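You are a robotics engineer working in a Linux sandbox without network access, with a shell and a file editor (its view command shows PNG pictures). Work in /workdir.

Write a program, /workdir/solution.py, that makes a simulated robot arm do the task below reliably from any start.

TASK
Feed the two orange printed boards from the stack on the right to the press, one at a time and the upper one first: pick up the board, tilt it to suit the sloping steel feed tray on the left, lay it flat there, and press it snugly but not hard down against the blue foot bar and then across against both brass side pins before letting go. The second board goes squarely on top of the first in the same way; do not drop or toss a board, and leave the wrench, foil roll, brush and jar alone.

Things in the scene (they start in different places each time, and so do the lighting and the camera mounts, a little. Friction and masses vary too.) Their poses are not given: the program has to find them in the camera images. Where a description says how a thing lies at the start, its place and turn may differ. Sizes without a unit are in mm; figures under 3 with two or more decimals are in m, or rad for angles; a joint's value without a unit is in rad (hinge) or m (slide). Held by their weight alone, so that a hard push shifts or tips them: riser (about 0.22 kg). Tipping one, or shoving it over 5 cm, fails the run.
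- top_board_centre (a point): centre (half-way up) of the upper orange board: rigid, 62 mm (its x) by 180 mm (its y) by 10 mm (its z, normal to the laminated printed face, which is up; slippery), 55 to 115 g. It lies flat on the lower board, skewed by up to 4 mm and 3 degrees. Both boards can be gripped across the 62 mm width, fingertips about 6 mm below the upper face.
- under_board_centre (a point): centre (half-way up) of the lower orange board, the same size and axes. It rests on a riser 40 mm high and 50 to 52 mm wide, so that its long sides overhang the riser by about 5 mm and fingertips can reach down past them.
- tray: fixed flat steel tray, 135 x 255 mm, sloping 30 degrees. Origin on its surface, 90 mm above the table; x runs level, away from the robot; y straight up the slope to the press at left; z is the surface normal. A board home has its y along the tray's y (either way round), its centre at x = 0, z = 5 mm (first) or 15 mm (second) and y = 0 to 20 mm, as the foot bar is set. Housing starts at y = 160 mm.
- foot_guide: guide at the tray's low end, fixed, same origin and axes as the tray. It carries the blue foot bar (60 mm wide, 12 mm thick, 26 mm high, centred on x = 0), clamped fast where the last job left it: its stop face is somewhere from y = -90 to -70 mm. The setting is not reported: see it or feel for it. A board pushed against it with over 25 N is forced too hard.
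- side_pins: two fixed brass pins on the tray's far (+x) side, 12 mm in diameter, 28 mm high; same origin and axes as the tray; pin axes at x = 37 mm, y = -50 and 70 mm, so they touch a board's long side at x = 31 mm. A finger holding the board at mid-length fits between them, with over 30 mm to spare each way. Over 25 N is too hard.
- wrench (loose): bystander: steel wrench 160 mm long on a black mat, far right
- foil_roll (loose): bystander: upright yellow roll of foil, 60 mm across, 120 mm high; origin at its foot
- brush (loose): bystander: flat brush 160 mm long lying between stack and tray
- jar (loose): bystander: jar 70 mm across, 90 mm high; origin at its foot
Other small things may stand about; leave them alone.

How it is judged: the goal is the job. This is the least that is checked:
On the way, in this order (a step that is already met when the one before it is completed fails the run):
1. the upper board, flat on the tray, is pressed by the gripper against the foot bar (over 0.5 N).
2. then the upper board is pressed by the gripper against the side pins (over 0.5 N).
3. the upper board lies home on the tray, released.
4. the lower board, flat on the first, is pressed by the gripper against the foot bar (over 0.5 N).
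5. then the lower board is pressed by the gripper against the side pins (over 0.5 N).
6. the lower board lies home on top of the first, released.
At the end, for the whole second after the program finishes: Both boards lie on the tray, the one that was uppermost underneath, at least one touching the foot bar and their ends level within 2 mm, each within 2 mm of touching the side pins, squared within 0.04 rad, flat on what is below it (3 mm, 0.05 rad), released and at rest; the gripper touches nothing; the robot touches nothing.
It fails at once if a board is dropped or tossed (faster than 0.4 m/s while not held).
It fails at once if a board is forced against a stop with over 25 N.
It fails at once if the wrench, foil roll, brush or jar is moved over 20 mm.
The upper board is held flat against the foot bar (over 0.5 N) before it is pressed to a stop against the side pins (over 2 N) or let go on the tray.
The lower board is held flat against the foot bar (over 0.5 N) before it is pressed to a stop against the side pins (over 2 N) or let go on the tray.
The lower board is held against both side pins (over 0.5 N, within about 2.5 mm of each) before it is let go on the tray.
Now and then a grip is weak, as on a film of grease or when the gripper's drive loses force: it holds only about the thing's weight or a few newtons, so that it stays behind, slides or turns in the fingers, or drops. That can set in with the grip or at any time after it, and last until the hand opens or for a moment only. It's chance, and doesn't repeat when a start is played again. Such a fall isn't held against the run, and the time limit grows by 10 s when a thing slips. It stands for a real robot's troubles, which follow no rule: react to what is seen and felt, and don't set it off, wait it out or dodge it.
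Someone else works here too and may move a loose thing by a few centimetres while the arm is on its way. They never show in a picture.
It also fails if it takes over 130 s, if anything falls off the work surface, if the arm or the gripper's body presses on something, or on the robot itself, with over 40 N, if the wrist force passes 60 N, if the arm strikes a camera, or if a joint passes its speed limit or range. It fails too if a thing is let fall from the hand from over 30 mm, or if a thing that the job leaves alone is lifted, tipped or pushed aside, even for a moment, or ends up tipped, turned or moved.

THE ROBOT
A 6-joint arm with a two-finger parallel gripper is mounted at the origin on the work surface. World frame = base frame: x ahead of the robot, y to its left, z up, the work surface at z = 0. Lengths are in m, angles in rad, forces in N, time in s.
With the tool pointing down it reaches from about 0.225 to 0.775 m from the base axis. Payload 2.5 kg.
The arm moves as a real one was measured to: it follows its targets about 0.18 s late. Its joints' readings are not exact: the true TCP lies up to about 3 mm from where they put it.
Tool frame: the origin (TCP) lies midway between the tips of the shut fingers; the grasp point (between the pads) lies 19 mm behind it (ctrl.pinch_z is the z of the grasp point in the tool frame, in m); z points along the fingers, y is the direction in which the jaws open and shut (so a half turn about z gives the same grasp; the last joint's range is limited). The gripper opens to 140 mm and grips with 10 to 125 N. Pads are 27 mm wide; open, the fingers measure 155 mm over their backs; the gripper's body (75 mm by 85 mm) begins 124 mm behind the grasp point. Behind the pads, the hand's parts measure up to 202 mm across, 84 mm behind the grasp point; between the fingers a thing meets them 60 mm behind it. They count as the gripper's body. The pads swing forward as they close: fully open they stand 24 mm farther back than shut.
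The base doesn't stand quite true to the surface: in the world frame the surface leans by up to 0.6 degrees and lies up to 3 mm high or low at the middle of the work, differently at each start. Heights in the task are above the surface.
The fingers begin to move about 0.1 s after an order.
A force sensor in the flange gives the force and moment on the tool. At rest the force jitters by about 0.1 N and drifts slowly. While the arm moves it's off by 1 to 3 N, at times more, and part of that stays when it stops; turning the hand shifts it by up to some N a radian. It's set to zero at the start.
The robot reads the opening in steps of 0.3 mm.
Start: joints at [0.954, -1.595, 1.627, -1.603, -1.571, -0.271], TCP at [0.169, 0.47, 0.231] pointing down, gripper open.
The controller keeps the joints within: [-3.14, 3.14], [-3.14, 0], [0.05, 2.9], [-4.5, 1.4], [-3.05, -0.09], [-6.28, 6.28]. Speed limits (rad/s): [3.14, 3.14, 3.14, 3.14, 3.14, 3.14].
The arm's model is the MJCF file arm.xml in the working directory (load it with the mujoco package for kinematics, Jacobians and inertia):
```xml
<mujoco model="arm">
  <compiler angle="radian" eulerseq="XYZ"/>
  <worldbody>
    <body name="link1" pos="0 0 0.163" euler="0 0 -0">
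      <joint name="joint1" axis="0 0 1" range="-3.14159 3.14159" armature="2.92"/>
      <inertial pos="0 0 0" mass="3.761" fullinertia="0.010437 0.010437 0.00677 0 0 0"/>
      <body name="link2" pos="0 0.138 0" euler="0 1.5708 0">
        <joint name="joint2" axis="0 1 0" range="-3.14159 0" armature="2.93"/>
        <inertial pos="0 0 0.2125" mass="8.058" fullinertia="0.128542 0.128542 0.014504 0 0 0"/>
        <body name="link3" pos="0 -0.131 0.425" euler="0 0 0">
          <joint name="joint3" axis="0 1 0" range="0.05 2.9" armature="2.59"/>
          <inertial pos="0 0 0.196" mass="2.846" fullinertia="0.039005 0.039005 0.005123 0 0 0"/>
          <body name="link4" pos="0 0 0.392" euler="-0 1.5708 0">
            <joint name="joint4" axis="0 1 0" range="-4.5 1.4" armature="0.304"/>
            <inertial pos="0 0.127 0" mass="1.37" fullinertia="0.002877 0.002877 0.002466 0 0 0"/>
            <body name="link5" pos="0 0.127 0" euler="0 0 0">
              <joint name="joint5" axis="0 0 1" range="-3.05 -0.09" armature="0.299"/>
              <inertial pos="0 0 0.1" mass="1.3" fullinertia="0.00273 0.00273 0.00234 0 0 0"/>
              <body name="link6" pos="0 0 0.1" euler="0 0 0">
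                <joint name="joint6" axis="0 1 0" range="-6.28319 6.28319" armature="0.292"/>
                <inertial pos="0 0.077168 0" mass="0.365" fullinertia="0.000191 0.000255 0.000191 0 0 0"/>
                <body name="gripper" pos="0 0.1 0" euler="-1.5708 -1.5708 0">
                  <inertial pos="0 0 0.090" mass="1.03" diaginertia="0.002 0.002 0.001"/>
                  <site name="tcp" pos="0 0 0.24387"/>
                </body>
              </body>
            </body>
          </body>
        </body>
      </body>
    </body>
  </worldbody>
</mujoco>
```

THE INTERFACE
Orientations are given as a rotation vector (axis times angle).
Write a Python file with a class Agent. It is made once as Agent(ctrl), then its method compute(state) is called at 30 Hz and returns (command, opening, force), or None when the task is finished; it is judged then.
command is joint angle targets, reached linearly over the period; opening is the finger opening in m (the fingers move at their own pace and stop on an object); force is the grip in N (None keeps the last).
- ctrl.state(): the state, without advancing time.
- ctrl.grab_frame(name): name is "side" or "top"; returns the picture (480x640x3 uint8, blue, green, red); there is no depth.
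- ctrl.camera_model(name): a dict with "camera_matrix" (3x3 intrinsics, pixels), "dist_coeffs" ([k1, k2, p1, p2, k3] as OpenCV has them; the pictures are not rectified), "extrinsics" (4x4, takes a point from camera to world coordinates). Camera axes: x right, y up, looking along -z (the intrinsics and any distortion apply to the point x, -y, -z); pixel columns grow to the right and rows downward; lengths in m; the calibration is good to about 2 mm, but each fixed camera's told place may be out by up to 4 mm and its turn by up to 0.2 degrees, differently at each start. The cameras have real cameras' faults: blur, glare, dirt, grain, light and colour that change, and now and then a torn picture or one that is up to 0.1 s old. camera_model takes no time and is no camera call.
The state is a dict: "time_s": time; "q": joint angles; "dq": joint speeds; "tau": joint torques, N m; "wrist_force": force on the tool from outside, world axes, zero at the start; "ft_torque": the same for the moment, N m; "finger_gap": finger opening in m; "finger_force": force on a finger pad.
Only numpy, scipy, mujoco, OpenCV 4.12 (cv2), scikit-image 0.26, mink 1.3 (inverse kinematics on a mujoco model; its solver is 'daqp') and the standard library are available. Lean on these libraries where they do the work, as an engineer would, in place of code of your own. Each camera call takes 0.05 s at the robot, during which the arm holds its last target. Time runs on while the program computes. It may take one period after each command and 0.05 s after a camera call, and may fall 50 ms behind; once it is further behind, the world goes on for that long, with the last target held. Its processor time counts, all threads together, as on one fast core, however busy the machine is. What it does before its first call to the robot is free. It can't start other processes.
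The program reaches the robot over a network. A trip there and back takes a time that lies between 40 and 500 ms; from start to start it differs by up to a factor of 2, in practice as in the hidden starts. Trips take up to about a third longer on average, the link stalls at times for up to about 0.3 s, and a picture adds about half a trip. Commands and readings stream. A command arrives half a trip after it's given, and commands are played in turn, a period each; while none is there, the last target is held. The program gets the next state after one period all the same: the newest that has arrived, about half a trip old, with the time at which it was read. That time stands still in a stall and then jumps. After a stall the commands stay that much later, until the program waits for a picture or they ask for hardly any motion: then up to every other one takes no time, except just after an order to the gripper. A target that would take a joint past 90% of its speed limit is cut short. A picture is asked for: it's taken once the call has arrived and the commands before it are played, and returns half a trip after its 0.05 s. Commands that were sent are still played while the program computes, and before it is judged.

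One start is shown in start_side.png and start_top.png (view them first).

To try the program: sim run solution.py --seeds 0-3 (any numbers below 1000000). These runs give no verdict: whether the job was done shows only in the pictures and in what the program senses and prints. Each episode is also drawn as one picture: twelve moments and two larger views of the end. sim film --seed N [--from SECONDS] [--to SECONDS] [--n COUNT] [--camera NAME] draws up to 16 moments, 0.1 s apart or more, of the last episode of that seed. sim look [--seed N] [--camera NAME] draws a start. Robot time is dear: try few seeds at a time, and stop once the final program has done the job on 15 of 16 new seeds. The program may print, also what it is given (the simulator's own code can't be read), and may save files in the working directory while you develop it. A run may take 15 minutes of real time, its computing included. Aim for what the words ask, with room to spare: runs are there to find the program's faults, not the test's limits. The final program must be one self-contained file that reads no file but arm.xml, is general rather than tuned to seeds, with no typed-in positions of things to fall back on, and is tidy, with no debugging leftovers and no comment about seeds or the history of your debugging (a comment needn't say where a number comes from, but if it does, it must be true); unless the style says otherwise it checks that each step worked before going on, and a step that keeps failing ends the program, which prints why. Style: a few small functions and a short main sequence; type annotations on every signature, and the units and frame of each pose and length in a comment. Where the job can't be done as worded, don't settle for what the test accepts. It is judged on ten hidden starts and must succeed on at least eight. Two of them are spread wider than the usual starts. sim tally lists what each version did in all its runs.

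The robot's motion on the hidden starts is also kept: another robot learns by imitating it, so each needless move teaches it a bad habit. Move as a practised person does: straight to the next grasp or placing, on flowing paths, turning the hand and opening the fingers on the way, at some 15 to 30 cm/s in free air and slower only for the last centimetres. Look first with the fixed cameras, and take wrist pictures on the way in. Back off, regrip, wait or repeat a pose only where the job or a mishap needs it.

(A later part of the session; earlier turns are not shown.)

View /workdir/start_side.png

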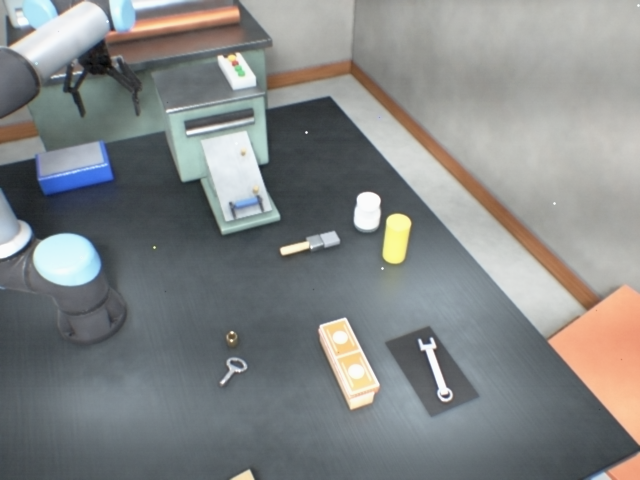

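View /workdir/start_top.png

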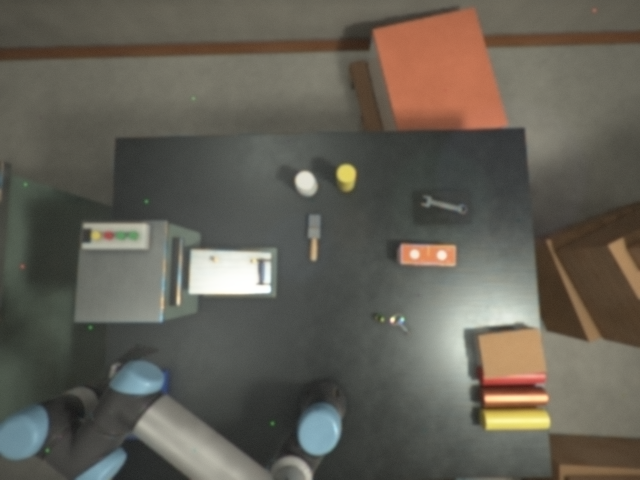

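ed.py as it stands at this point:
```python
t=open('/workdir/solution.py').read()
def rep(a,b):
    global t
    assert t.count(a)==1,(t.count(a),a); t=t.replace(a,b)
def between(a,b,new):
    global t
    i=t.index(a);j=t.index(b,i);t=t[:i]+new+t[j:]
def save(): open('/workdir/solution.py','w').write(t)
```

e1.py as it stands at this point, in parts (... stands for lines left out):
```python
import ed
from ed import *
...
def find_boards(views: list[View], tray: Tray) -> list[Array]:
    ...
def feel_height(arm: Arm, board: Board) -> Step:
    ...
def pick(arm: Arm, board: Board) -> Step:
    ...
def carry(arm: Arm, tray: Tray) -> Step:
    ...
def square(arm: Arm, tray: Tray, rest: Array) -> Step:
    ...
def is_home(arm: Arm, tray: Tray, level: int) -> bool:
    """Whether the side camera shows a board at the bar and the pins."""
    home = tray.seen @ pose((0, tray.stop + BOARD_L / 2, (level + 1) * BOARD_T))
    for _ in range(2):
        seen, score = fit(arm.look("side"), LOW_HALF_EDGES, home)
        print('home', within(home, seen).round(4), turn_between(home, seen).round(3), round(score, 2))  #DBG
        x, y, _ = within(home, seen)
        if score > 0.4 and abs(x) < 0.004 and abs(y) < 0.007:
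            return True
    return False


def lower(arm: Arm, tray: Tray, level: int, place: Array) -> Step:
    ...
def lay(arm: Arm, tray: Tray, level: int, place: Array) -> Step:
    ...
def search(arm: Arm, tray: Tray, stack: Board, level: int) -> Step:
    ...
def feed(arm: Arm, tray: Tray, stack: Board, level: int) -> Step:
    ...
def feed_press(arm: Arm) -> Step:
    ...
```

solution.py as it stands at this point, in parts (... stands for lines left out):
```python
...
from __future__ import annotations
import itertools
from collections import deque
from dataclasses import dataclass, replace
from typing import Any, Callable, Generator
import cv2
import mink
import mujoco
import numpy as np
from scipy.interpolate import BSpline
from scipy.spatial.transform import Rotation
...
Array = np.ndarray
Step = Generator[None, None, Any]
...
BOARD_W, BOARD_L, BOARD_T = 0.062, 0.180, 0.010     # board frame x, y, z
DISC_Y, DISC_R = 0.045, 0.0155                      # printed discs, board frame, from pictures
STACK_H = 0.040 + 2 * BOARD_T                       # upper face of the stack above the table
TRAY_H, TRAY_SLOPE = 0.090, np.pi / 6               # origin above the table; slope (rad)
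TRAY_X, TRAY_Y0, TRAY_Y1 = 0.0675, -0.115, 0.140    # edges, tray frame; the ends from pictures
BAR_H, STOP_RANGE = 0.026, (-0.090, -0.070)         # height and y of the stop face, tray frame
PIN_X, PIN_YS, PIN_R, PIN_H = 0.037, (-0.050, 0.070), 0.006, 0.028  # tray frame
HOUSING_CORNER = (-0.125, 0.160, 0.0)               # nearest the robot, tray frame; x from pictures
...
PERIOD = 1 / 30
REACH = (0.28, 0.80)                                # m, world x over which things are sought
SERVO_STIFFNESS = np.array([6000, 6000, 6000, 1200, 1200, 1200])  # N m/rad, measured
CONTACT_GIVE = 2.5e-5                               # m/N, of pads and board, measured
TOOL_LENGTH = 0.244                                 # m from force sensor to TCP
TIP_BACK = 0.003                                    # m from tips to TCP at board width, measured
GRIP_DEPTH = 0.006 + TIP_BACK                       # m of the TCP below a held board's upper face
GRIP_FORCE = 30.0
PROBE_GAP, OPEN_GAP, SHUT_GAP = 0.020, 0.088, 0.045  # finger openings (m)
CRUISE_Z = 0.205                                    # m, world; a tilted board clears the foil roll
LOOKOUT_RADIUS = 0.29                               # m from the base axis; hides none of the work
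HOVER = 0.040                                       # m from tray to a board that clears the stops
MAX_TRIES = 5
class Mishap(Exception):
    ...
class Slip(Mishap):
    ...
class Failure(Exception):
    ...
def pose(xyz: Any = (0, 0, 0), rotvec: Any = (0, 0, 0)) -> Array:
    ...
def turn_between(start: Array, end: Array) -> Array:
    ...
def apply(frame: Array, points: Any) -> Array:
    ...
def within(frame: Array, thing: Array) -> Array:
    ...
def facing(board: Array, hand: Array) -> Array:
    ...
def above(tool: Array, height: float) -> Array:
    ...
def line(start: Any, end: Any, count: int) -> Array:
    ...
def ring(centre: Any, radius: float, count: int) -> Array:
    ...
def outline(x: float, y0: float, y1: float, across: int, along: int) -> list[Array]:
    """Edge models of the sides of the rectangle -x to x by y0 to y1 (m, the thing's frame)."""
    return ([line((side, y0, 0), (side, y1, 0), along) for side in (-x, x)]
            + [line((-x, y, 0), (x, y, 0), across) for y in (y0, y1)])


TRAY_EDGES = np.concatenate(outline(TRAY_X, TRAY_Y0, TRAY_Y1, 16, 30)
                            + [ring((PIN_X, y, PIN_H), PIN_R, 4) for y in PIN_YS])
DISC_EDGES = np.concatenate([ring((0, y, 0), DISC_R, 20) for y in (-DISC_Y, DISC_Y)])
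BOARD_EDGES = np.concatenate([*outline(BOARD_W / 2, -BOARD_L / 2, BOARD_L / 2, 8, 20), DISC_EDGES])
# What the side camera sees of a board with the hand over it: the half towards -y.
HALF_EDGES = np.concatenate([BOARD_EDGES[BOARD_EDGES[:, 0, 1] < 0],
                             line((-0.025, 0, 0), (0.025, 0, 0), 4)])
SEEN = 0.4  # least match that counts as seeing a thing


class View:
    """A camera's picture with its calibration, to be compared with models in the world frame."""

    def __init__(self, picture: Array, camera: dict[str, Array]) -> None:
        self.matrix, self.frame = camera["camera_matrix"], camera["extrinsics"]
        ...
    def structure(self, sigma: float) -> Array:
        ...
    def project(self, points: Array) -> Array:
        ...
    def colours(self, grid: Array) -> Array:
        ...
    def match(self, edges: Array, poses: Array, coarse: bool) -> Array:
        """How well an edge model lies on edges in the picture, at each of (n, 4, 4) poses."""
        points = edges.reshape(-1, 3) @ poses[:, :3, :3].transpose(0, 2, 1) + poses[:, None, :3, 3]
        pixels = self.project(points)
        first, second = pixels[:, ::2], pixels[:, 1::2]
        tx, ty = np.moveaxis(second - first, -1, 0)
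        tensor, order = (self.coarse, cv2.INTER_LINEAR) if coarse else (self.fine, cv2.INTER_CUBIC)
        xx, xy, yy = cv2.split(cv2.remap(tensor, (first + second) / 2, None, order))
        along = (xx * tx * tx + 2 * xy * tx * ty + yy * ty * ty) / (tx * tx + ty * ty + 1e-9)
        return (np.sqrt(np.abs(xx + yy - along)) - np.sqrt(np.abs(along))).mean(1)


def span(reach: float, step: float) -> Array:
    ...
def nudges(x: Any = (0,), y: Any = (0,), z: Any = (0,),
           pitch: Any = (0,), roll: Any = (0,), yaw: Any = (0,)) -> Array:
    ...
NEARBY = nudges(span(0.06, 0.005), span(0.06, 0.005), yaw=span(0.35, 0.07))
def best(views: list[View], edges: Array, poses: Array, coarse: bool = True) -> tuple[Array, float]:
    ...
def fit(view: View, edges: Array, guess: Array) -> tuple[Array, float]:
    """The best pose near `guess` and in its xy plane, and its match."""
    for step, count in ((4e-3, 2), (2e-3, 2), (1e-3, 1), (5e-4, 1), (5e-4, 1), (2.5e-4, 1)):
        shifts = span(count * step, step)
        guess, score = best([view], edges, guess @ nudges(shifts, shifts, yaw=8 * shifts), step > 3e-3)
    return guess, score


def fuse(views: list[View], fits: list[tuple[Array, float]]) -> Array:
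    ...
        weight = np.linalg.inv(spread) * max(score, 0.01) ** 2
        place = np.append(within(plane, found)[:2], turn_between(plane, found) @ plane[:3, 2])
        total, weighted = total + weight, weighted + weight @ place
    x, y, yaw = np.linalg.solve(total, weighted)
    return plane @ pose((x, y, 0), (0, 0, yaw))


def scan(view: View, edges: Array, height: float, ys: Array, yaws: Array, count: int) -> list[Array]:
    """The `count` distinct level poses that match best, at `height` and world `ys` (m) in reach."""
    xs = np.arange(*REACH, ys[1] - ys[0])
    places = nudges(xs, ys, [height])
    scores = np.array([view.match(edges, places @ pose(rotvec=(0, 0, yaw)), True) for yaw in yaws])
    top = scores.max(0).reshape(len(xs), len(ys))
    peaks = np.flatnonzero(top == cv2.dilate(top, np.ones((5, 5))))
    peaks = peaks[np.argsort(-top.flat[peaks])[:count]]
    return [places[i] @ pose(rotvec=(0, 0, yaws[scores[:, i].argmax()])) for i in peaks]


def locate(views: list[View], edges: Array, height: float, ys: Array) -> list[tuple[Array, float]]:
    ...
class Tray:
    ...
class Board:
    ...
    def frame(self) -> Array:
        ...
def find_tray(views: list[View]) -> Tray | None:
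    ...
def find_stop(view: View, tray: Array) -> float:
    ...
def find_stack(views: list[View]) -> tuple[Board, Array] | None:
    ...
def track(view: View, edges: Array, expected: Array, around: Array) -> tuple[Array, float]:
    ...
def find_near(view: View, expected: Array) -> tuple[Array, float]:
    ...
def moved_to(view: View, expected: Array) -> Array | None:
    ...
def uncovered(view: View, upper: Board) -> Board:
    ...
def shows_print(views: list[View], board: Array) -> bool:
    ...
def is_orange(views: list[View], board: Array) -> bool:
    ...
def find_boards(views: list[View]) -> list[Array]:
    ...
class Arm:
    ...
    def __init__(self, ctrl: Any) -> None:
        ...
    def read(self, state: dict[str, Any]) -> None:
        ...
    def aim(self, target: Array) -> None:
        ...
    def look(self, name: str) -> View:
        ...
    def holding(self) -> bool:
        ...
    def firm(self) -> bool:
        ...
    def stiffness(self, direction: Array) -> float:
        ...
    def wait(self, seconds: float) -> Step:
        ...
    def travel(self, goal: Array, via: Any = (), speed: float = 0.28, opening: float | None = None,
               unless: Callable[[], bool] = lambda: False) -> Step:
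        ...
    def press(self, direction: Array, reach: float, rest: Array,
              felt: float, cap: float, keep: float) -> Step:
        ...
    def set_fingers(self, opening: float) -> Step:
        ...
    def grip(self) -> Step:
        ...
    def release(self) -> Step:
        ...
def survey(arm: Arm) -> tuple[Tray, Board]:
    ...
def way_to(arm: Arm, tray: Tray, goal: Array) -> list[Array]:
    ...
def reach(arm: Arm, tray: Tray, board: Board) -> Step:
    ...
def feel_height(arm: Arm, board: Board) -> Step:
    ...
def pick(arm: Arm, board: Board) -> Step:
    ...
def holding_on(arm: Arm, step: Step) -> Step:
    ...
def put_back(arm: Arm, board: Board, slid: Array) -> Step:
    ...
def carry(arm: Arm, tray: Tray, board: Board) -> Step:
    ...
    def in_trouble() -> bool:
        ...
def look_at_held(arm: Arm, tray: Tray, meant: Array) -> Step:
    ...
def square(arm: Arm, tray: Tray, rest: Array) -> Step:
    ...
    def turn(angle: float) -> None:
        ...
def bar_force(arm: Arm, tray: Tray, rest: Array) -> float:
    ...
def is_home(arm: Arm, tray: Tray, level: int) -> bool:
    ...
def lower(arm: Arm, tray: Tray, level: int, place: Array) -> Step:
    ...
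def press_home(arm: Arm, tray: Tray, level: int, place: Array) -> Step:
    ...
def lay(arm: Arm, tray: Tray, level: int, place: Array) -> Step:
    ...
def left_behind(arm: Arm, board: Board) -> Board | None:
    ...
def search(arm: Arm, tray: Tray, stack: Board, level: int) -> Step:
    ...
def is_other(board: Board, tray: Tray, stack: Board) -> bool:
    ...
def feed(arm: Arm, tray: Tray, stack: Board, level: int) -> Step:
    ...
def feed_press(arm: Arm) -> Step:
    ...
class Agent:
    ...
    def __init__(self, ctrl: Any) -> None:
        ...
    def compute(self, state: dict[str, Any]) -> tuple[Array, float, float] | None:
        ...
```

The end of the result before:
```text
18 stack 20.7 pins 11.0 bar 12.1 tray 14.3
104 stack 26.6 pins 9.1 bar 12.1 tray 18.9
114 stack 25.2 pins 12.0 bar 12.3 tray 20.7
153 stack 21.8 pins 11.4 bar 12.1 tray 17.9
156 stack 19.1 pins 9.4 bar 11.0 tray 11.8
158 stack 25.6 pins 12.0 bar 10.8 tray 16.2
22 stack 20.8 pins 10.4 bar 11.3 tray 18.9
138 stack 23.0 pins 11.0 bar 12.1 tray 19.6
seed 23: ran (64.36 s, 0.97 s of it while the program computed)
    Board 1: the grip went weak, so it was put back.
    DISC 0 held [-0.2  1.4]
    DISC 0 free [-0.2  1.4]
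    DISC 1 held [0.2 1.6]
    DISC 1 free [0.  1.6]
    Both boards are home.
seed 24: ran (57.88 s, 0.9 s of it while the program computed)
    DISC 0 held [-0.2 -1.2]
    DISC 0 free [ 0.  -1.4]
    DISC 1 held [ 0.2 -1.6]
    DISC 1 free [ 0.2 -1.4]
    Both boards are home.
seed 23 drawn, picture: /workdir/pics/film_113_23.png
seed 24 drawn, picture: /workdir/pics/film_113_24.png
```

```bash
cd /workdir; sed -i 's/cap=38/cap=32/' solution.py; cp solution.py solution_dbg.py; sed -i '/#DBG/d' solution.py; awk 'length>100{print FILENAME": "FNR": "length}' solution.py; sed -n '1,60p;225,800p' solution.py
```

```text
solution.py: 200: 103
solution.py: 219: 101
solution.py: 405: 101
solution.py: 723: 102
solution.py: 744: 102
"""Feed two printed boards from their stack to the sloping tray of a press.

The fixed cameras place the stack and the tray to within some millimetres, by matching edge models
to the pictures. The rest is felt: the height of the stack, the tray, the foot bar and the pins.

Lengths are in m, angles in rad, forces in N and times in s. A pose is a 4x4 matrix that takes
points from a thing's own frame to the world frame, unless its comment names another. A board's
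frame has its origin at the middle of its upper face. Steps that take time are generators, which
yield once per control period.
"""
from __future__ import annotations

import itertools
from collections import deque
from dataclasses import dataclass, replace
from typing import Any, Callable, Generator

import cv2
import mink
import mujoco
import numpy as np
from scipy.interpolate import BSpline
from scipy.spatial.transform import Rotation

cv2.setNumThreads(1)
Array = np.ndarray
Step = Generator[None, None, Any]

# The things' shapes (m).
BOARD_W, BOARD_L, BOARD_T = 0.062, 0.180, 0.010     # board frame x, y, z
DISC_Y, DISC_R = 0.045, 0.0155                      # printed discs, board frame, from pictures
STACK_H = 0.040 + 2 * BOARD_T                       # upper face of the stack above the table
TRAY_H, TRAY_SLOPE = 0.090, np.pi / 6               # origin above the table; slope (rad)
TRAY_X, TRAY_Y0, TRAY_Y1 = 0.0675, -0.115, 0.140    # edges, tray frame; the ends from pictures
BAR_H, STOP_RANGE = 0.026, (-0.090, -0.070)         # height and y of the stop face, tray frame
PIN_X, PIN_YS, PIN_R, PIN_H = 0.037, (-0.050, 0.070), 0.006, 0.028  # tray frame
HOUSING_CORNER = (-0.125, 0.160, 0.0)               # nearest the robot, tray frame; x from pictures

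# The robot.
PERIOD = 1 / 30
REACH = (0.28, 0.80)                                # m, world x over which things are sought
SERVO_STIFFNESS = np.array([6000, 6000, 6000, 1200, 1200, 1200])  # N m/rad, measured
CONTACT_GIVE = 2.5e-5                               # m/N, of pads and board, measured
TOOL_LENGTH = 0.244                                 # m from force sensor to TCP
TIP_BACK = 0.003                                    # m from tips to TCP at board width, measured
GRIP_DEPTH = 0.006 + TIP_BACK                       # m of the TCP below a held board's upper face
GRIP_FORCE = 30.0
PROBE_GAP, OPEN_GAP, SHUT_GAP = 0.020, 0.088, 0.045  # finger openings (m)
CRUISE_Z = 0.205                                    # m, world; a tilted board clears the foil roll
LOOKOUT_RADIUS = 0.29                               # m from the base axis; hides none of the work
HOVER = 0.040                                       # m from tray to a board that clears the stops
MAX_TRIES = 5


class Mishap(Exception):
    """A step did not work; the board has to be found and taken again."""


class Slip(Mishap):
    """The board has left the hand, and may well lie where it was taken from."""
    peaks = np.flatnonzero(top == cv2.dilate(top, np.ones((5, 5))))
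    peaks = peaks[np.argsort(-top.flat[peaks])[:count]]
    return [places[i] @ pose(rotvec=(0, 0, yaws[scores[:, i].argmax()])) for i in peaks]


def locate(views: list[View], edges: Array, height: float, ys: Array) -> list[tuple[Array, float]]:
    """Each view's level pose and match of a thing that runs roughly along y; empty if unseen."""
    around, found = nudges(span(0.012, 0.004), span(0.016, 0.004), yaw=span(0.05, 0.05)), []
    for view in views:
        for guess in scan(view, edges[::3], height, ys, span(0.56, 0.08), 3):
            found.append([fit(v, edges, best([v], edges[::2], guess @ around)[0]) for v in views])
    fits = max(found, key=lambda pair: pair[0][1] + pair[1][1])
    scores = [score for _, score in fits]
    return fits if min(scores) > SEEN and sum(scores) > 1.15 else []


@dataclass
class Tray:
    frame: Array                # pose from both cameras
    seen: Array                 # pose as the side camera alone has it
    stop: float                 # y of the bar's stop face (m, tray frame)
    home: Array | None = None   # tool pose in which the first board was felt to be home


@dataclass
class Board:
    seen: Array                 # pose as the side camera alone has it
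    offset: Array               # from there to where the hand will find it (m, world)
    felt: bool = False          # whether its height has been felt
    stray: bool = False         # whether it has fallen, so that things may lie close beside it

    def frame(self) -> Array:
        """Pose for the hand to go by."""
        return pose(self.offset) @ self.seen


def find_tray(views: list[View]) -> Tray | None:
    """The tray, on the robot's left; the side view comes first."""
    slope = pose(rotvec=(TRAY_SLOPE, 0, 0))
    fits = locate(views, apply(slope, TRAY_EDGES), TRAY_H, np.arange(-0.08, 0.5, 0.01))
    if not fits:
        return None
    seen = fits[0][0] @ slope
    return Tray(fuse(views, fits) @ slope, seen, find_stop(views[0], seen))


def find_stop(view: View, tray: Array) -> float:
    """The y of the bar's stop face (m, tray frame), from the blue band in the side view."""
    ys = np.arange(STOP_RANGE[0] - 0.022, STOP_RANGE[1] + 0.01, 0.0005)
    strip = np.stack(np.meshgrid(span(0.02, 0.002), ys, BAR_H), -1)[:, :, 0]
    blue = view.colours(apply(tray, strip)) @ (1, -0.5, -0.5)
    change = np.gradient(cv2.GaussianBlur(blue, (0, 0), 3).mean(1))
    begins, ends = ys[change.argmax()], ys[change.argmin()]
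    return float(np.clip(max(ends, begins + 0.0165), *STOP_RANGE))  # glare can eat the top face


def find_stack(views: list[View]) -> tuple[Board, Array] | None:
    """The upper board, and the shift (m, world) that makes the top view agree with the side one."""
    fits = locate(views, BOARD_EDGES, STACK_H, np.arange(-0.52, 0.08, 0.009))
    if not fits:
        return None
    (side, _), (top, _), fused = *fits, fuse(views, fits)
    offset = (fused - side)[:3, 3]
    return Board(pose(-offset) @ fused, offset), (side - top)[:3, 3]


def track(view: View, edges: Array, expected: Array, around: Array) -> tuple[Array, float]:
    """Pose and match near `expected`, unless one of the nudges `around` it is clearly better."""
    stayed = fit(view, edges, expected)
    moved = fit(view, edges, best([view], edges[::2], expected @ around)[0])
    return moved if moved[1] > 1.15 * stayed[1] else stayed


def find_near(view: View, expected: Array) -> tuple[Array, float]:
    """Pose and match of a board within some centimetres of `expected`, in the same plane."""
    return track(view, BOARD_EDGES, expected, NEARBY)


def moved_to(view: View, expected: Array) -> Array | None:
    """New pose of a board under the hand, if it clearly no longer lies at `expected`."""
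    jitter = nudges(span(0.002, 0.001), span(0.002, 0.001))
    _, stayed = best([view], HALF_EDGES, expected @ jitter, coarse=False)
    seen, score = fit(view, HALF_EDGES, best([view], HALF_EDGES, expected @ NEARBY)[0])
    return seen if score > max(0.7, 1.3 * stayed) else None


def uncovered(view: View, upper: Board) -> Board:
    """The board that lay under `upper`, which the side view now shows."""
    expected = upper.seen @ pose((0, 0, -BOARD_T))
    seen, score = find_near(view, expected)
    return Board(seen if score > 0.7 else expected, upper.offset, upper.felt)


def shows_print(views: list[View], board: Array) -> bool:
    """Whether a view shows the printed discs at a board pose."""
    return any(view.match(DISC_EDGES, board[None], False)[0] > 0.6 for view in views)


def is_orange(views: list[View], board: Array) -> bool:
    """Whether a view shows orange along the middle of the face at a board pose."""
    middle = apply(board, nudges(span(0.02, 0.01), (-0.075, -0.015, 0.015, 0.075))[None, :, :3, 3])
    colours = [np.median(view.colours(middle)[0], 0) for view in views]
    return any(red - blue > 0.25 * red and red > 1.1 * green for blue, green, red in colours)


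def find_boards(views: list[View]) -> list[Array]:
    """Poses of the boards in sight, however they lie; the views must agree with each other."""
    eye, found = views[1].frame[:3, 3], []
    tilts = nudges(pitch=span(0.6, 0.1), roll=span(0.5, 0.25), yaw=span(0.1, 0.1))
    for patch in scan(views[1], BOARD_EDGES[::3], STACK_H, span(0.5, 0.009), span(1.55, 0.1), 5):
        ray = (eye - patch[:3, 3]) / (eye[2] - STACK_H)
        guess, _ = best(views, BOARD_EDGES[::2], np.concatenate(
            [pose(ray * (z - STACK_H)) @ patch @ tilts for z in np.arange(0.01, 0.14, 0.006)]))
        for step in (6e-3, 4e-3, 4e-3, 2e-3, 2e-3, 1e-3, 1e-3):
            shifts = span(step, step)
            around = nudges(shifts, shifts, shifts, 12 * shifts, 20 * shifts, 8 * shifts)
            guess, score = best(views, BOARD_EDGES, guess @ around, step > 3e-3)
        if score < 0.7 or guess[2, 2] < 0.8 or not is_orange(views, guess):
            continue
        yaw, pitch, roll = Rotation.from_matrix(guess[:3, :3]).as_euler("ZXY")
        tilt = (pitch * (abs(pitch) > 0.06), roll * (abs(roll) > 0.22))  # less is within the noise
        guess[:3, :3] = Rotation.from_euler("ZXY", (yaw, *tilt)).as_matrix()
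        found.append((guess, score))
    ranked = [frame for frame, _ in sorted(found, key=lambda pair: -pair[1])]
    return [frame for i, frame in enumerate(ranked)
            if all(np.linalg.norm(within(frame, better)) > 0.065 for better in ranked[:i])]


# ---------------------------------------------------------------- the arm

class Arm:
    """The robot's targets and readings, and the moves that the job is made of."""

    def __init__(self, ctrl: Any) -> None:
        model = mujoco.MjModel.from_xml_path("arm.xml")
        self.aimed, self.sensed = mink.Configuration(model), mink.Configuration(model)
        self.task = mink.FrameTask("tcp", "site", position_cost=1.0, orientation_cost=0.3)
        self.limits = [mink.ConfigurationLimit(model)]
        self.ctrl = ctrl
        self.camera_shift = {"side": np.zeros(3), "top": np.zeros(3)}  # m, world
        self.views: dict[str, View] = {}          # the latest from each camera
        self.wrenches: deque[Array] = deque(maxlen=3)
        self.read(ctrl.state())
        self.aimed.update(self.state["q"])
        self.target = self.hand.copy()            # tool pose that is commanded
        self.opening = self.state["finger_gap"]   # finger opening that is commanded (m)

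    def read(self, state: dict[str, Any]) -> None:
        """Take in a state: `hand` is the tool pose, `wrench` the force and moment (world)."""
        self.state = state
        self.sensed.update(state["q"])
        self.hand = self.sensed.get_transform_frame_to_world("tcp", "site").as_matrix()
        self.wrenches.append(np.concatenate([state["wrist_force"], state["ft_torque"]]))
        self.wrench = np.mean(self.wrenches, 0)

    def aim(self, target: Array) -> None:
        """Command a tool pose."""
        self.target = target
        self.task.set_target(mink.SE3.from_matrix(target))
        for _ in range(2):
            speed = mink.solve_ik(self.aimed, [self.task], PERIOD, "daqp", 1e-5, limits=self.limits)
            self.aimed.integrate_inplace(speed, PERIOD)

    def look(self, name: str) -> View:
        """A fresh picture from the named camera."""
        view = self.views[name] = View(self.ctrl.grab_frame(name), self.ctrl.camera_model(name))
        view.frame = pose(self.camera_shift[name]) @ view.frame
        return view

    def holding(self) -> bool:
        """Whether the fingers stand at a board's width."""
        return abs(self.state["finger_gap"] - BOARD_W) < 0.006

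    def firm(self) -> bool:
        """Whether the fingers press on a board with about the force that was asked for."""
        return self.holding() and self.state["finger_force"] > 0.75 * GRIP_FORCE

    def stiffness(self, direction: Array) -> float:
        """Force that the servos build up per metre of blocked travel along a world direction."""
        jacobian = self.hand[:3, :3] @ self.sensed.get_frame_jacobian("tcp", "site")[:3]
        return float(direction @ np.linalg.solve(jacobian / SERVO_STIFFNESS @ jacobian.T, direction))

    def wait(self, seconds: float) -> Step:
        """Hold the targets."""
        for _ in range(round(seconds / PERIOD)):
            yield

    def travel(self, goal: Array, via: Any = (), speed: float = 0.28, opening: float | None = None,
               unless: Callable[[], bool] = lambda: False) -> Step:
        """Move to a tool pose on a curve drawn by the world points `via` (m), at `speed` (m/s).

        The hand turns and goes to `opening` (m) on the way. It brakes as soon as `unless` holds.
        Returns whether it went on undisturbed.
        """
        start, turn = self.target, turn_between(self.target, goal)
        points, degree = np.array([start[:3, 3], *via, goal[:3, 3]]), min(2, len(via) + 1)
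        knots = np.pad(np.linspace(0, 1, len(points) - degree + 1), degree, "edge")
        curve, u = BSpline(knots, points, degree), np.linspace(0, 1, 400)
        middle = np.clip((u - 0.15) / 0.7, 0, 1) if len(via) else u
        turned = middle ** 2 * (3 - 2 * middle)
        way = np.column_stack([curve(u), 0.2 * np.linalg.norm(turn) * turned])  # 0.2 m per rad
        length = np.append(0, np.cumsum(np.linalg.norm(np.diff(way, axis=0), axis=1)))
        done, pace, braking = 0.0, 0.0, False
        while done < length[-1] and not (braking and pace == 0):
            braking = braking or unless()
            allowed = min(speed, pace + 0.5 * PERIOD, np.sqrt(0.7 * (length[-1] - done)))
            pace = max(0.0, min(allowed, pace - 1.2 * PERIOD)) if braking else allowed
            done += pace * PERIOD
            target = pose(rotvec=turn * np.interp(done, length, turned)) @ start
            target[:3, 3] = curve(np.interp(done, length, u))
            self.aim(target)
            if opening is not None and done > min(0.05, length[-1] / 2):
                self.opening = opening
            yield
        return not braking

    def press(self, direction: Array, reach: float, rest: Array,
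              felt: float, cap: float, keep: float) -> Step:
        """Creep up to `reach` (m) along a world direction; return whether something was met.

        Contact is a force of `felt` beyond the free wrench `rest`, and is then eased to `keep`.
        The target never leads the hand by more than what builds up the force `cap`, so that no
        delay of the link can make the push harder than that.
        """
        start, stiffness = self.target, self.stiffness(direction)
        sent, waited = 0.0, 0.0
        while waited < 1.5:
            gone = direction @ (self.hand - start)[:3, 3]
            force = direction @ (rest - self.wrench)[:3]
            if force > felt and (gone > 0.0005 or waited > 1.0):
                ease = keep / stiffness - (force - keep) * CONTACT_GIVE
< truncated lines 297-312 >
...ld

    def grip(self) -> Step:
        """Close the fingers; return whether they press firmly on a board."""
        yield from self.set_fingers(SHUT_GAP)
        for _ in range(round(1.3 / PERIOD)):
            if self.firm():
                return True
            yield
        return False

    def release(self) -> Step:
        """Open the fingers clear of the held board."""
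        self.opening = BOARD_W - 0.004
        yield from self.set_fingers(OPEN_GAP)


# ---------------------------------------------------------------- the job

def survey(arm: Arm) -> tuple[Tray, Board]:
    """Find the tray and the upper board."""
    for _ in range(4):
        views = [arm.look("side"), arm.look("top")]
        tray, stack = find_tray(views), find_stack(views)
        if tray and stack:
            board, arm.camera_shift["top"] = stack
            return tray, board
    raise Failure("the cameras do not show the " + ("stack" if tray else "tray"))


def way_to(arm: Arm, tray: Tray, goal: Array) -> list[Array]:
    """World points (m) that draw the empty hand's way to a tool pose, clear of press and foil."""
    start, end = arm.target[:3, 3], goal[:3, 3]
    if np.linalg.norm((end - start)[:2]) < 0.06:
        return [end - goal[:3, 2] * min(0.03, np.linalg.norm(end - start) / 2)]
    descent = above(goal, CRUISE_Z - 0.02)
    if start[2] < CRUISE_Z - 0.03:
        return [above(arm.target, CRUISE_Z - 0.015), descent]
    distance = np.linalg.norm((end - start)[:2])
    heading = (end - start)[:2] / distance
    left, corner = np.array([-heading[1], heading[0]]), apply(tray.frame, HOUSING_CORNER)[:2]
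    if 0 < heading @ (corner - start[:2]) < distance and left @ (corner - start[:2]) < 0.12:
        return [np.append(corner - 0.14 * left, start[2]), descent]
    return [(start + descent) / 2, descent]


def reach(arm: Arm, tray: Tray, board: Board) -> Step:
    """Bring the hand just over a board, and follow it if it has been moved meanwhile."""
    for _ in range(4):
        goal = facing(board.frame() @ pose((0, 0, 0.009)), arm.target)
        yield from arm.travel(goal, way_to(arm, tray, goal),
                              opening=OPEN_GAP if board.felt else PROBE_GAP)
        seen = moved_to(arm.look("side"), board.seen)
        if seen is None:
            return
        shift, board.seen = np.linalg.norm(within(board.seen, seen)), seen
        if shift < 0.008:
            return
    raise Mishap("it does not keep still")


def feel_height(arm: Arm, board: Board) -> Step:
    """Touch the board's face with the fingertips, then open them just above it."""
    normal = board.seen[:3, 2]
    yield from arm.wait(0.1)
    if not (yield from arm.press(-normal, 0.022, arm.wrench, felt=3, cap=32, keep=0)):
        raise Mishap("no board was felt under the fingertips")
    board.offset = board.offset + normal * within(board.frame(), arm.target)[2]
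    board.felt = True
    yield from arm.travel(facing(board.frame() @ pose((0, 0, 0.003)), arm.target))
    arm.opening = OPEN_GAP
    yield from arm.wait(0.2)


def pick(arm: Arm, board: Board) -> Step:
    """Lower the open fingers beside the board and grip it."""
    normal = board.seen[:3, 2]
    goal = facing(board.frame() @ pose((0, 0, -GRIP_DEPTH)), arm.target)
    if board.stray:
        yield from arm.wait(0.6)
        depth = normal @ (arm.target - goal)[:3, 3]
        if (yield from arm.press(-normal, depth, arm.wrench, felt=4, cap=32, keep=0)):
            raise Mishap("something is in the way of the fingers")
    else:
        yield from arm.travel(goal, [goal[:3, 3] + 0.012 * normal], speed=0.06)
    for _ in range(2):
        if (yield from arm.grip()):
            return
        yield from arm.set_fingers(OPEN_GAP)
    raise Mishap("the fingers got no firm hold")


def holding_on(arm: Arm, step: Step) -> Step:
    """Run a step and return its result, but break it off if the board leaves the fingers."""
    while arm.holding():
        try:
            next(step)
        except StopIteration as done:
            return done.value
        yield
    raise Mishap("it slipped out of the fingers at the tray")


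def put_back(arm: Arm, board: Board, slid: Array) -> Step:
    """Set the board down where it was taken; it lies `slid` (m, world) off centre in the hand."""
    normal = board.seen[:3, 2]
    goal = facing(board.frame() @ pose((0, 0, 0.008 - GRIP_DEPTH)), arm.target)
    goal = goal @ pose(-slid @ arm.target[:3, :3])
    far = np.linalg.norm(within(goal, arm.target)[:2]) > 0.05
    via = [above(end, CRUISE_Z + 0.02) for end in (arm.target, goal)]
    yield from arm.travel(goal, via if far else [goal[:3, 3] + 0.01 * normal], speed=0.2)
    yield from arm.wait(0.6)
    yield from arm.press(-normal, 0.008, arm.wrench, felt=4, cap=26, keep=0)
    yield from arm.release()
    yield from arm.travel(pose(0.018 * normal) @ arm.target)


def carry(arm: Arm, tray: Tray, board: Board) -> Step:
    """Take the board to just over the tray; return where it is seen there (m, tray frame)."""
    place = np.array([-0.006, tray.stop + BOARD_L / 2 + 0.009, HOVER + BOARD_T])
    goal = facing(tray.frame @ pose(place - (0, 0, GRIP_DEPTH)), arm.target)
    start, end, normal = arm.target[:3, 3], goal[:3, 3], tray.frame[:3, 2]
    if np.linalg.norm(end - start) < 0.08:
        via = [start + normal * max(normal @ (end - start), 0.02)]
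    else:
        via = [above(arm.target, CRUISE_Z), above(goal, CRUISE_Z)]

    def in_trouble() -> bool:
        near_start = np.linalg.norm(arm.target[:3, 3] - start) < 0.08
        return not (arm.firm() if near_start else arm.holding())

    if not (yield from arm.travel(goal, via, speed=0.25, unless=in_trouble)):
        yield from arm.wait(0.6)
        if not arm.holding():
            near = np.linalg.norm((arm.target[:3, 3] - start)[:2]) < 0.1
            raise (Slip if near else Mishap)("it slipped out of the fingers")
        yield from put_back(arm, board, np.zeros(3))
        raise Slip("the grip went weak, so it was put back")
    yield from arm.wait(0.2)
    place = yield from holding_on(arm, look_at_held(arm, tray, place))
    slid = place[1] - within(tray.frame, arm.target)[1]
    if not PIN_YS[0] + 0.025 < tray.stop + BOARD_L / 2 - slid < PIN_YS[1] - 0.031:
        yield from put_back(arm, board, slid * tray.frame[:3, 1])
        raise Slip("it slid so far that a finger would meet a pin, so it was put back")
    return place


def look_at_held(arm: Arm, tray: Tray, meant: Array) -> Step:
    """Return where the held board is seen, or else `meant` (both m, tray frame)."""
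    around = nudges(span(0.012, 0.004), span(0.06, 0.004))
    for _ in range(3):
        seen, score = track(arm.look("side"), HALF_EDGES, tray.seen @ pose(meant), around)
        yield
        if score > 0.5:
            return within(tray.seen, seen)
    return meant


def square(arm: Arm, tray: Tray, rest: Array) -> Step:
    """Turn the board about the pin that it touches until both pins bear; return if they do."""
    across, up, normal = tray.frame[:3, :3].T
    yield from arm.wait(0.4)
    pin = tray.frame @ pose((PIN_X, np.mean(PIN_YS), 0))

    def turn(angle: float) -> None:
        arm.aim(pin @ pose(rotvec=(0, 0, angle)) @ np.linalg.inv(pin) @ arm.target)

    for _ in range(round(7 / PERIOD)):
        load = arm.wrench - rest
        force = -across @ load[:3]
        centre = within(tray.frame, arm.hand)[1] + normal @ load[3:] / max(force, 1.0)  # tray y
        off_middle = centre - np.mean(PIN_YS)
        if bar_force(arm, tray, rest) < 1.5:
            arm.aim(pose(-up * 0.0004 * PERIOD) @ arm.target)
        if force < 3:
            arm.aim(pose(across * 0.001 * PERIOD) @ arm.target)
        elif abs(off_middle) < 0.033:
            turn(0.7 * turn_between(arm.target, arm.hand) @ normal)  # most of the turn under way
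            return True
        else:
            pin = tray.frame @ pose((PIN_X, PIN_YS[int(off_middle > 0)], 0))
            turn(np.sign(off_middle) * 0.01 * PERIOD)
        yield
    return False


def bar_force(arm: Arm, tray: Tray, rest: Array) -> float:
    """Push of the foot bar beyond the free wrench `rest`, from the moment, which drifts less."""
    return float(tray.frame[:3, 0] @ (arm.wrench - rest)[3:] / TOOL_LENGTH)


def is_home(arm: Arm, tray: Tray, level: int) -> bool:
    """Whether the side camera shows a board at the bar and the pins."""
    home = tray.seen @ pose((0, tray.stop + BOARD_L / 2, (level + 1) * BOARD_T))
    for _ in range(2):
        seen, score = fit(arm.look("side"), HALF_EDGES, home)
        x, y, _ = within(home, seen)
        if score > SEEN and abs(x) < 0.006 and abs(y) < 0.009:
            return True
    return False


def lower(arm: Arm, tray: Tray, level: int, place: Array) -> Step:
    """Bring the board seen at `place` (m, tray frame) near home; return the way left (m, tray)."""
    if tray.home is None:
        left, to_home = np.array([0.007, -0.009, -0.011]), np.array([-place[0], 0, -HOVER])
    else:
        left = np.array([0.005, -0.008, -0.004])
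        to_home = within(tray.frame, tray.home) - within(tray.frame, arm.target)
    to_home[1:] = tray.stop + BOARD_L / 2 - place[1], to_home[2] + level * BOARD_T
    shift = to_home - left
    goal = pose(tray.frame[:3, :3] @ shift) @ arm.target
    via = goal[:3, 3] - 0.8 * shift[2] * tray.frame[:3, 2]
    yield from arm.travel(goal, [via], speed=0.08)
    return left


def press_home(arm: Arm, tray: Tray, level: int, place: Array) -> Step:
    """Lay the board seen at `place` (m, tray frame) flat and press it to the bar, then the pins.

    Returns whether the bar was felt and whether both pins were.
    """
    across, up, normal = tray.frame[:3, :3].T
    rest = arm.wrench
    left = yield from lower(arm, tray, level, place)
    x, y, z = np.abs(left) + (0.010, 0.012, 0.014 if tray.home is None else 0.007)
    flat = yield from arm.press(-normal, z, rest, felt=9, cap=26, keep=1)
    if not flat and tray.home is None:
        raise Failure("the tray was not felt under the board")
    at_bar = yield from arm.press(-up, y, rest, felt=4, cap=14, keep=2.5)
    at_bar = at_bar or bar_force(arm, tray, rest) > 1  # a weak grip slides at a lighter push
    at_pin = yield from arm.press(across, x, rest, felt=4.5, cap=16, keep=5)
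    return at_bar, at_pin and (yield from square(arm, tray, rest))


def lay(arm: Arm, tray: Tray, level: int, place: Array) -> Step:
    """Press the board seen at `place` (m, tray frame) home, let go, and check the result."""
    at_bar, at_pins = yield from holding_on(arm, press_home(arm, tray, level, place))
    yield from arm.release()
    if not (at_bar and at_pins):
        raise Mishap("it was not felt to bear on " + ("both pins" if at_bar else "the foot bar"))
    if not is_home(arm, tray, level):
        raise Mishap("it is not seen to lie home")
    if level == 0:
        tray.home = arm.target


def left_behind(arm: Arm, board: Board) -> Board | None:
    """The board, if the side camera shows it much where it was taken from."""
    view = arm.look("side")
    seen, _ = find_near(view, board.seen)
    x, y, _ = np.abs(within(board.seen, seen))  # closing fingers may have pushed it along x
    return replace(board, seen=seen) if x < 0.01 and y < 0.004 and shows_print([view], seen) else None


def search(arm: Arm, tray: Tray, stack: Board, level: int) -> Step:
    """Draw the hand back, and find the board that is to go on the tray next."""
    bearing = np.clip(np.arctan2(arm.target[1, 3], arm.target[0, 3]), -0.4, 0.1)
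    lookout = pose((LOOKOUT_RADIUS * np.cos(bearing), LOOKOUT_RADIUS * np.sin(bearing), CRUISE_Z))
    yield from arm.travel(facing(lookout, arm.target), [above(arm.target, CRUISE_Z + 0.02)])
    other = stack.seen if level == 0 else tray.seen  # where the other board lies
    for _ in range(3):
        views = [arm.look("side"), arm.look("top")]
        found = [Board(seen, stack.offset, stray=True) for seen in find_boards(views)
                 if shows_print(views, seen)  # or else it lies face down, or is the bare riser
                 or np.linalg.norm(within(stack.seen, seen)[:2]) > 0.06]
        on_tray, score = find_near(views[0], tray.seen @ pose((0, 0.01, (level + 1) * BOARD_T)))
        if score > 0.6 and shows_print(views, on_tray):
            found = [board for board in found if np.linalg.norm(within(on_tray, board.seen)) > 0.04]
            found.append(Board(on_tray, (tray.frame - tray.seen)[:3, 3], stray=True))
        if found:
            board = max(found, key=lambda board: np.linalg.norm(within(other, board.seen)))
            if not shows_print(views, board.seen):
                print(f"Board {level + 1} seems to have fallen face down, and cannot be turned over.")
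            return board
    raise Failure("the board is nowhere to be seen")


def is_other(board: Board, tray: Tray, stack: Board) -> bool:
    """Whether a board whose height was just felt is the one of the two that is to stay put."""
    if tray.home is not None:
        other = tray.home @ pose((0, 0, -GRIP_DEPTH))
    elif stack.felt:
        other = stack.frame() @ pose((0, 0, -BOARD_T))
    else:
        return False
    return bool(np.all(np.abs(within(other, board.frame())) < (0.02, 0.02, 0.0045)))


def feed(arm: Arm, tray: Tray, stack: Board, level: int) -> Step:
    """Take the top board of the stack home, finding it again after a mishap."""
    board = stack
    for tries in range(1, MAX_TRIES + 1):
        try:
            yield from reach(arm, tray, board)
            if not board.felt:
                yield from feel_height(arm, board)
                if is_other(board, tray, stack):
                    raise Mishap("only the other board is there")
            yield from pick(arm, board)
            place = yield from carry(arm, tray, board)
            return (yield from lay(arm, tray, level, place))
        except Mishap as mishap:
            print(f"Board {level + 1}: {mishap}.")
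            if tries == MAX_TRIES:
                raise Failure(f"board {level + 1} was not fed in {tries} tries") from mishap
            nearby = left_behind(arm, board) if isinstance(mishap, Slip) else None
            board = nearby or (yield from search(arm, tray, stack, level))


def feed_press(arm: Arm) -> Step:
    """The whole job."""
    tray, upper = survey(arm)
    yield from feed(arm, tray, upper, 0)
    yield from feed(arm, tray, uncovered(arm.views["side"], upper), 1)
    yield from arm.travel(pose(0.06 * tray.frame[:3, 2]) @ arm.target)


class Agent:
    """Runs the job, one period for each call of `compute`."""

    def __init__(self, ctrl: Any) -> None:
        self.arm = Arm(ctrl)
        self.job = feed_press(self.arm)

    def compute(self, state: dict[str, Any]) -> tuple[Array, float, float] | None:
        """Joint targets (rad), finger opening (m) and grip (N); None once the job has ended."""
        self.arm.read(state)
        try:
            next(self.job)
```

```bash
cd /workdir; python - <<'E'
import pickle
from solution import *
d=pickle.load(open('data/s1.pkl','rb'));V=[View(d['img'][n][0],d['cam'][n]) for n in('side','top')];T=find_tray(V)
for px in((160,812),(702,748)):
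    uv=np.array((215,45))+(np.array(px)+.5)/6-.5;r=V[0].frame[:3,:3]@(np.linalg.solve(V[0].matrix,[*uv,1])*(1,-1,-1));o=V[0].frame[:3,3]
    print(within(T.seen,pose(o-r*o[2]/r[2])))
E
cat > e10.py <<'E'
from ed import *
rep('''frame has its origin at the middle of its upper face. Steps that take time are generators, which
yield once per control period.''','''frame has its origin at the middle of its upper face. `level` is 0 for the first board on the tray
and 1 for the second. Steps that take time are generators, which yield once per control period.''')
rep("(0, 0, 0.008 - GRIP_DEPTH)","(0, 0, 0.010 - GRIP_DEPTH)");rep("arm.press(-normal, 0.008, arm.wrench","arm.press(-normal, 0.010, arm.wrench")
rep("min(scores) > SEEN and","min(scores) > 0.25 and")
rep("score > SEEN and abs(x)","score > 0.4 and abs(x)")
rep("SEEN = 0.4  # least match that counts as seeing a thing\n","")
rep('''at each of (n, 4, 4) poses."""''','''at each of (n, 4, 4) poses.

        A thing in clear sight matches by 1 to 1.7, and a patch without edges by about 0.
        """''')
rep('''        guess, score = best([view], edges, guess @ nudges(shifts, shifts, yaw=8 * shifts), step > 3e-3)
''','''        around = nudges(shifts, shifts, yaw=8 * shifts)
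        guess, score = best([view], edges, guess @ around, coarse=step > 3e-3)
''')
rep("def scan(view: View, edges: Array, height: float, ys: Array, yaws: Array, count: int) -> list[Array]:","def scan(view: View, edges: Array, height: float, ys: Array, yaws: Array,\n         count: int) -> list[Array]:")
rep('''        return float(direction @ np.linalg.solve(jacobian / SERVO_STIFFNESS @ jacobian.T, direction))
''','''        compliance = jacobian / SERVO_STIFFNESS @ jacobian.T
        return float(direction @ np.linalg.solve(compliance, direction))
''')
rep('''    return replace(board, seen=seen) if x < 0.01 and y < 0.004 and shows_print([view], seen) else None
''','''    if x < 0.01 and y < 0.004 and shows_print([view], seen):
        return replace(board, seen=seen)
    return None
''')
rep("seems to have fallen face down, and cannot be turned over.","seems to lie face down, and will be fed that way up.")
rep("for patch in scan(views[1]","for rough in scan(views[1]");rep("(eye - patch[:3, 3])","(eye - rough[:3, 3])");rep("@ patch @ tilts","@ rough @ tilts")
rep('''"""Return where the held''','''"""Return where the held''')
rep('''    place = np.array([-0.006, tray.stop + BOARD_L / 2 + 0.009, HOVER + BOARD_T])
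''','''    place = np.array([-0.007, tray.stop + BOARD_L / 2 + 0.009, HOVER + BOARD_T])
''')
rep('''    slid = place[1] - within(tray.frame, arm.target)[1]
    if not PIN_YS[0] + 0.025 < tray.stop + BOARD_L / 2 - slid < PIN_YS[1] - 0.031:''','''    slid = place[1] - within(tray.frame, arm.target)[1]  # m along the tray's y
    finger_y = tray.stop + BOARD_L / 2 - slid            # m, tray frame, with the board home
    if not PIN_YS[0] + 0.025 < finger_y < PIN_YS[1] - 0.031:''')
rep("0.007)\n    flat =","0.007)  # m\n    flat =")
save()
E
python e10.py; awk 'length>100{print FNR": "length}' solution.py; sed -n '120,140p' solution.py
```

```text
[-0.13746966  0.10063835 -0.16202663]
[ 0.14025587  0.09665944 -0.1597294 ]
            + [line((-x, y, 0), (x, y, 0), across) for y in (y0, y1)])


TRAY_EDGES = np.concatenate(outline(TRAY_X, TRAY_Y0, TRAY_Y1, 16, 30)
                            + [ring((PIN_X, y, PIN_H), PIN_R, 4) for y in PIN_YS])
DISC_EDGES = np.concatenate([ring((0, y, 0), DISC_R, 20) for y in (-DISC_Y, DISC_Y)])
BOARD_EDGES = np.concatenate([*outline(BOARD_W / 2, -BOARD_L / 2, BOARD_L / 2, 8, 20), DISC_EDGES])
# What the side camera sees of a board with the hand over it: the half towards -y.
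HALF_EDGES = np.concatenate([BOARD_EDGES[BOARD_EDGES[:, 0, 1] < 0],
                             line((-0.025, 0, 0), (0.025, 0, 0), 4)])


class View:
    """A camera's picture with its calibration, to be compared with models in the world frame."""

    def __init__(self, picture: Array, camera: dict[str, Array]) -> None:
        self.matrix, self.frame = camera["camera_matrix"], camera["extrinsics"]
        self.image = picture.astype(np.float32)
        self.fine, self.coarse = (self.structure(sigma) for sigma in (0.8, 2.0))

    def structure(self, sigma: float) -> Array:
```

```bash
cd /workdir; sed -i 's/HOUSING_CORNER = (-0.125/HOUSING_CORNER = (-0.140/' solution.py; sim run solution.py --seeds 1000-1007 | grep -v drawn; sim run solution.py --seeds 1008-1015 | grep -v drawn; ls pics | grep _10[01][0-9].png
```

```text
seed 1000: ran (55.35 s, 0.92 s of it while the program computed)
  peaks (forces smoothed over 0.04 s; joint_speed as a share of its limit): {'wrist_N': 15.91, 'joint_speed': 0.33}
  printed:
    Board 2: it slipped out of the fingers.
    Board 2: it slipped out of the fingers.
    Both boards are home.
seed 1001: ran (55.93 s, 0.88 s of it while the program computed)
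  peaks (forces smoothed over 0.04 s; joint_speed as a share of its limit): {'wrist_N': 19.04, 'joint_speed': 0.33}
  printed:
    Both boards are home.
seed 1002: ran (63.73 s, 0.78 s of it while the program computed)
  peaks (forces smoothed over 0.04 s; joint_speed as a share of its limit): {'wrist_N': 18.59, 'joint_speed': 0.26}
  printed:
    Both boards are home.
seed 1003: ran (56.09 s, 0.72 s of it while the program computed)
  peaks (forces smoothed over 0.04 s; joint_speed as a share of its limit): {'wrist_N': 21.0, 'joint_speed': 0.28}
  printed:
    Both boards are home.
seed 1004: ran (55.5 s, 0.74 s of it while the program computed)
  peaks (forces smoothed over 0.04 s; joint_speed as a share of its limit): {'wrist_N': 17.25, 'joint_speed': 0.28}
  printed:
    Both boards are home.
seed 1005: ran (64.77 s, 0.81 s of it while the program computed)
  peaks (forces smoothed over 0.04 s; joint_speed as a share of its limit): {'wrist_N': 21.88, 'joint_speed': 0.32}
  printed:
    Both boards are home.
seed 1006: ran (60.33 s, 0.68 s of it while the program computed)
  peaks (forces smoothed over 0.04 s; joint_speed as a share of its limit): {'wrist_N': 17.95, 'joint_speed': 0.32}
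  printed:
    Both boards are home.
seed 1007: ran (79.47 s, 0.82 s of it while the program computed)
  peaks (forces smoothed over 0.04 s; joint_speed as a share of its limit): {'wrist_N': 17.26, 'joint_speed': 0.31}
  printed:
    Both boards are home.
8 run
seed 1008: ran (55.51 s, 0.85 s of it while the program computed)
  peaks (forces smoothed over 0.04 s; joint_speed as a share of its limit): {'wrist_N': 20.66, 'joint_speed': 0.38}
  printed:
    Both boards are home.
seed 1009: ran (70.31 s, 1.93 s of it while the program computed)
  peaks (forces smoothed over 0.04 s; joint_speed as a share of its limit): {'wrist_N': 20.74, 'joint_speed': 0.23}
  printed:
    Board 2: it slipped out of the fingers.
    Both boards are home.
seed 1010: stopped at 130.01 s: out of time (130.01 s, 4.42 s of it while the program computed)
  peaks (forces smoothed over 0.04 s; joint_speed as a share of its limit): {'wrist_N': 31.75, 'joint_speed': 0.3}
  printed:
    Board 1: it is not seen to lie home.
    Board 1: it is not seen to lie home.
    Board 2: it was not felt to bear on the foot bar.
seed 1011: ran (52.53 s, 0.78 s of it while the program computed)
  peaks (forces smoothed over 0.04 s; joint_speed as a share of its limit): {'wrist_N': 17.6, 'joint_speed': 0.35}
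  printed:
    Both boards are home.
seed 1012: ran (48.99 s, 0.84 s of it while the program computed)
  peaks (forces smoothed over 0.04 s; joint_speed as a share of its limit): {'wrist_N': 18.8, 'joint_speed': 0.34}
  printed:
    Both boards are home.
seed 1013: ran (59.88 s, 0.85 s of it while the program computed)
  peaks (forces smoothed over 0.04 s; joint_speed as a share of its limit): {'wrist_N': 18.75, 'joint_speed': 0.35}
  printed:
    Both boards are home.
seed 1014: ran (49.21 s, 0.76 s of it while the program computed)
  peaks (forces smoothed over 0.04 s; joint_speed as a share of its limit): {'wrist_N': 19.93, 'joint_speed': 0.3}
  printed:
    Both boards are home.
seed 1015: ran (56.93 s, 0.81 s of it while the program computed)
  peaks (forces smoothed over 0.04 s; joint_speed as a share of its limit): {'wrist_N': 16.92, 'joint_speed': 0.33}
  printed:
    Both boards are home.
8 run
film_121_1000.png
film_121_1001.png
film_121_1002.png
film_121_1003.png
film_121_1004.png
film_121_1005.png
film_121_1006.png
film_121_1007.png
film_129_1008.png
film_129_1009.png
film_129_1010.png
film_129_1011.png
film_129_1012.png
film_129_1013.png
film_129_1014.png
film_129_1015.png
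```

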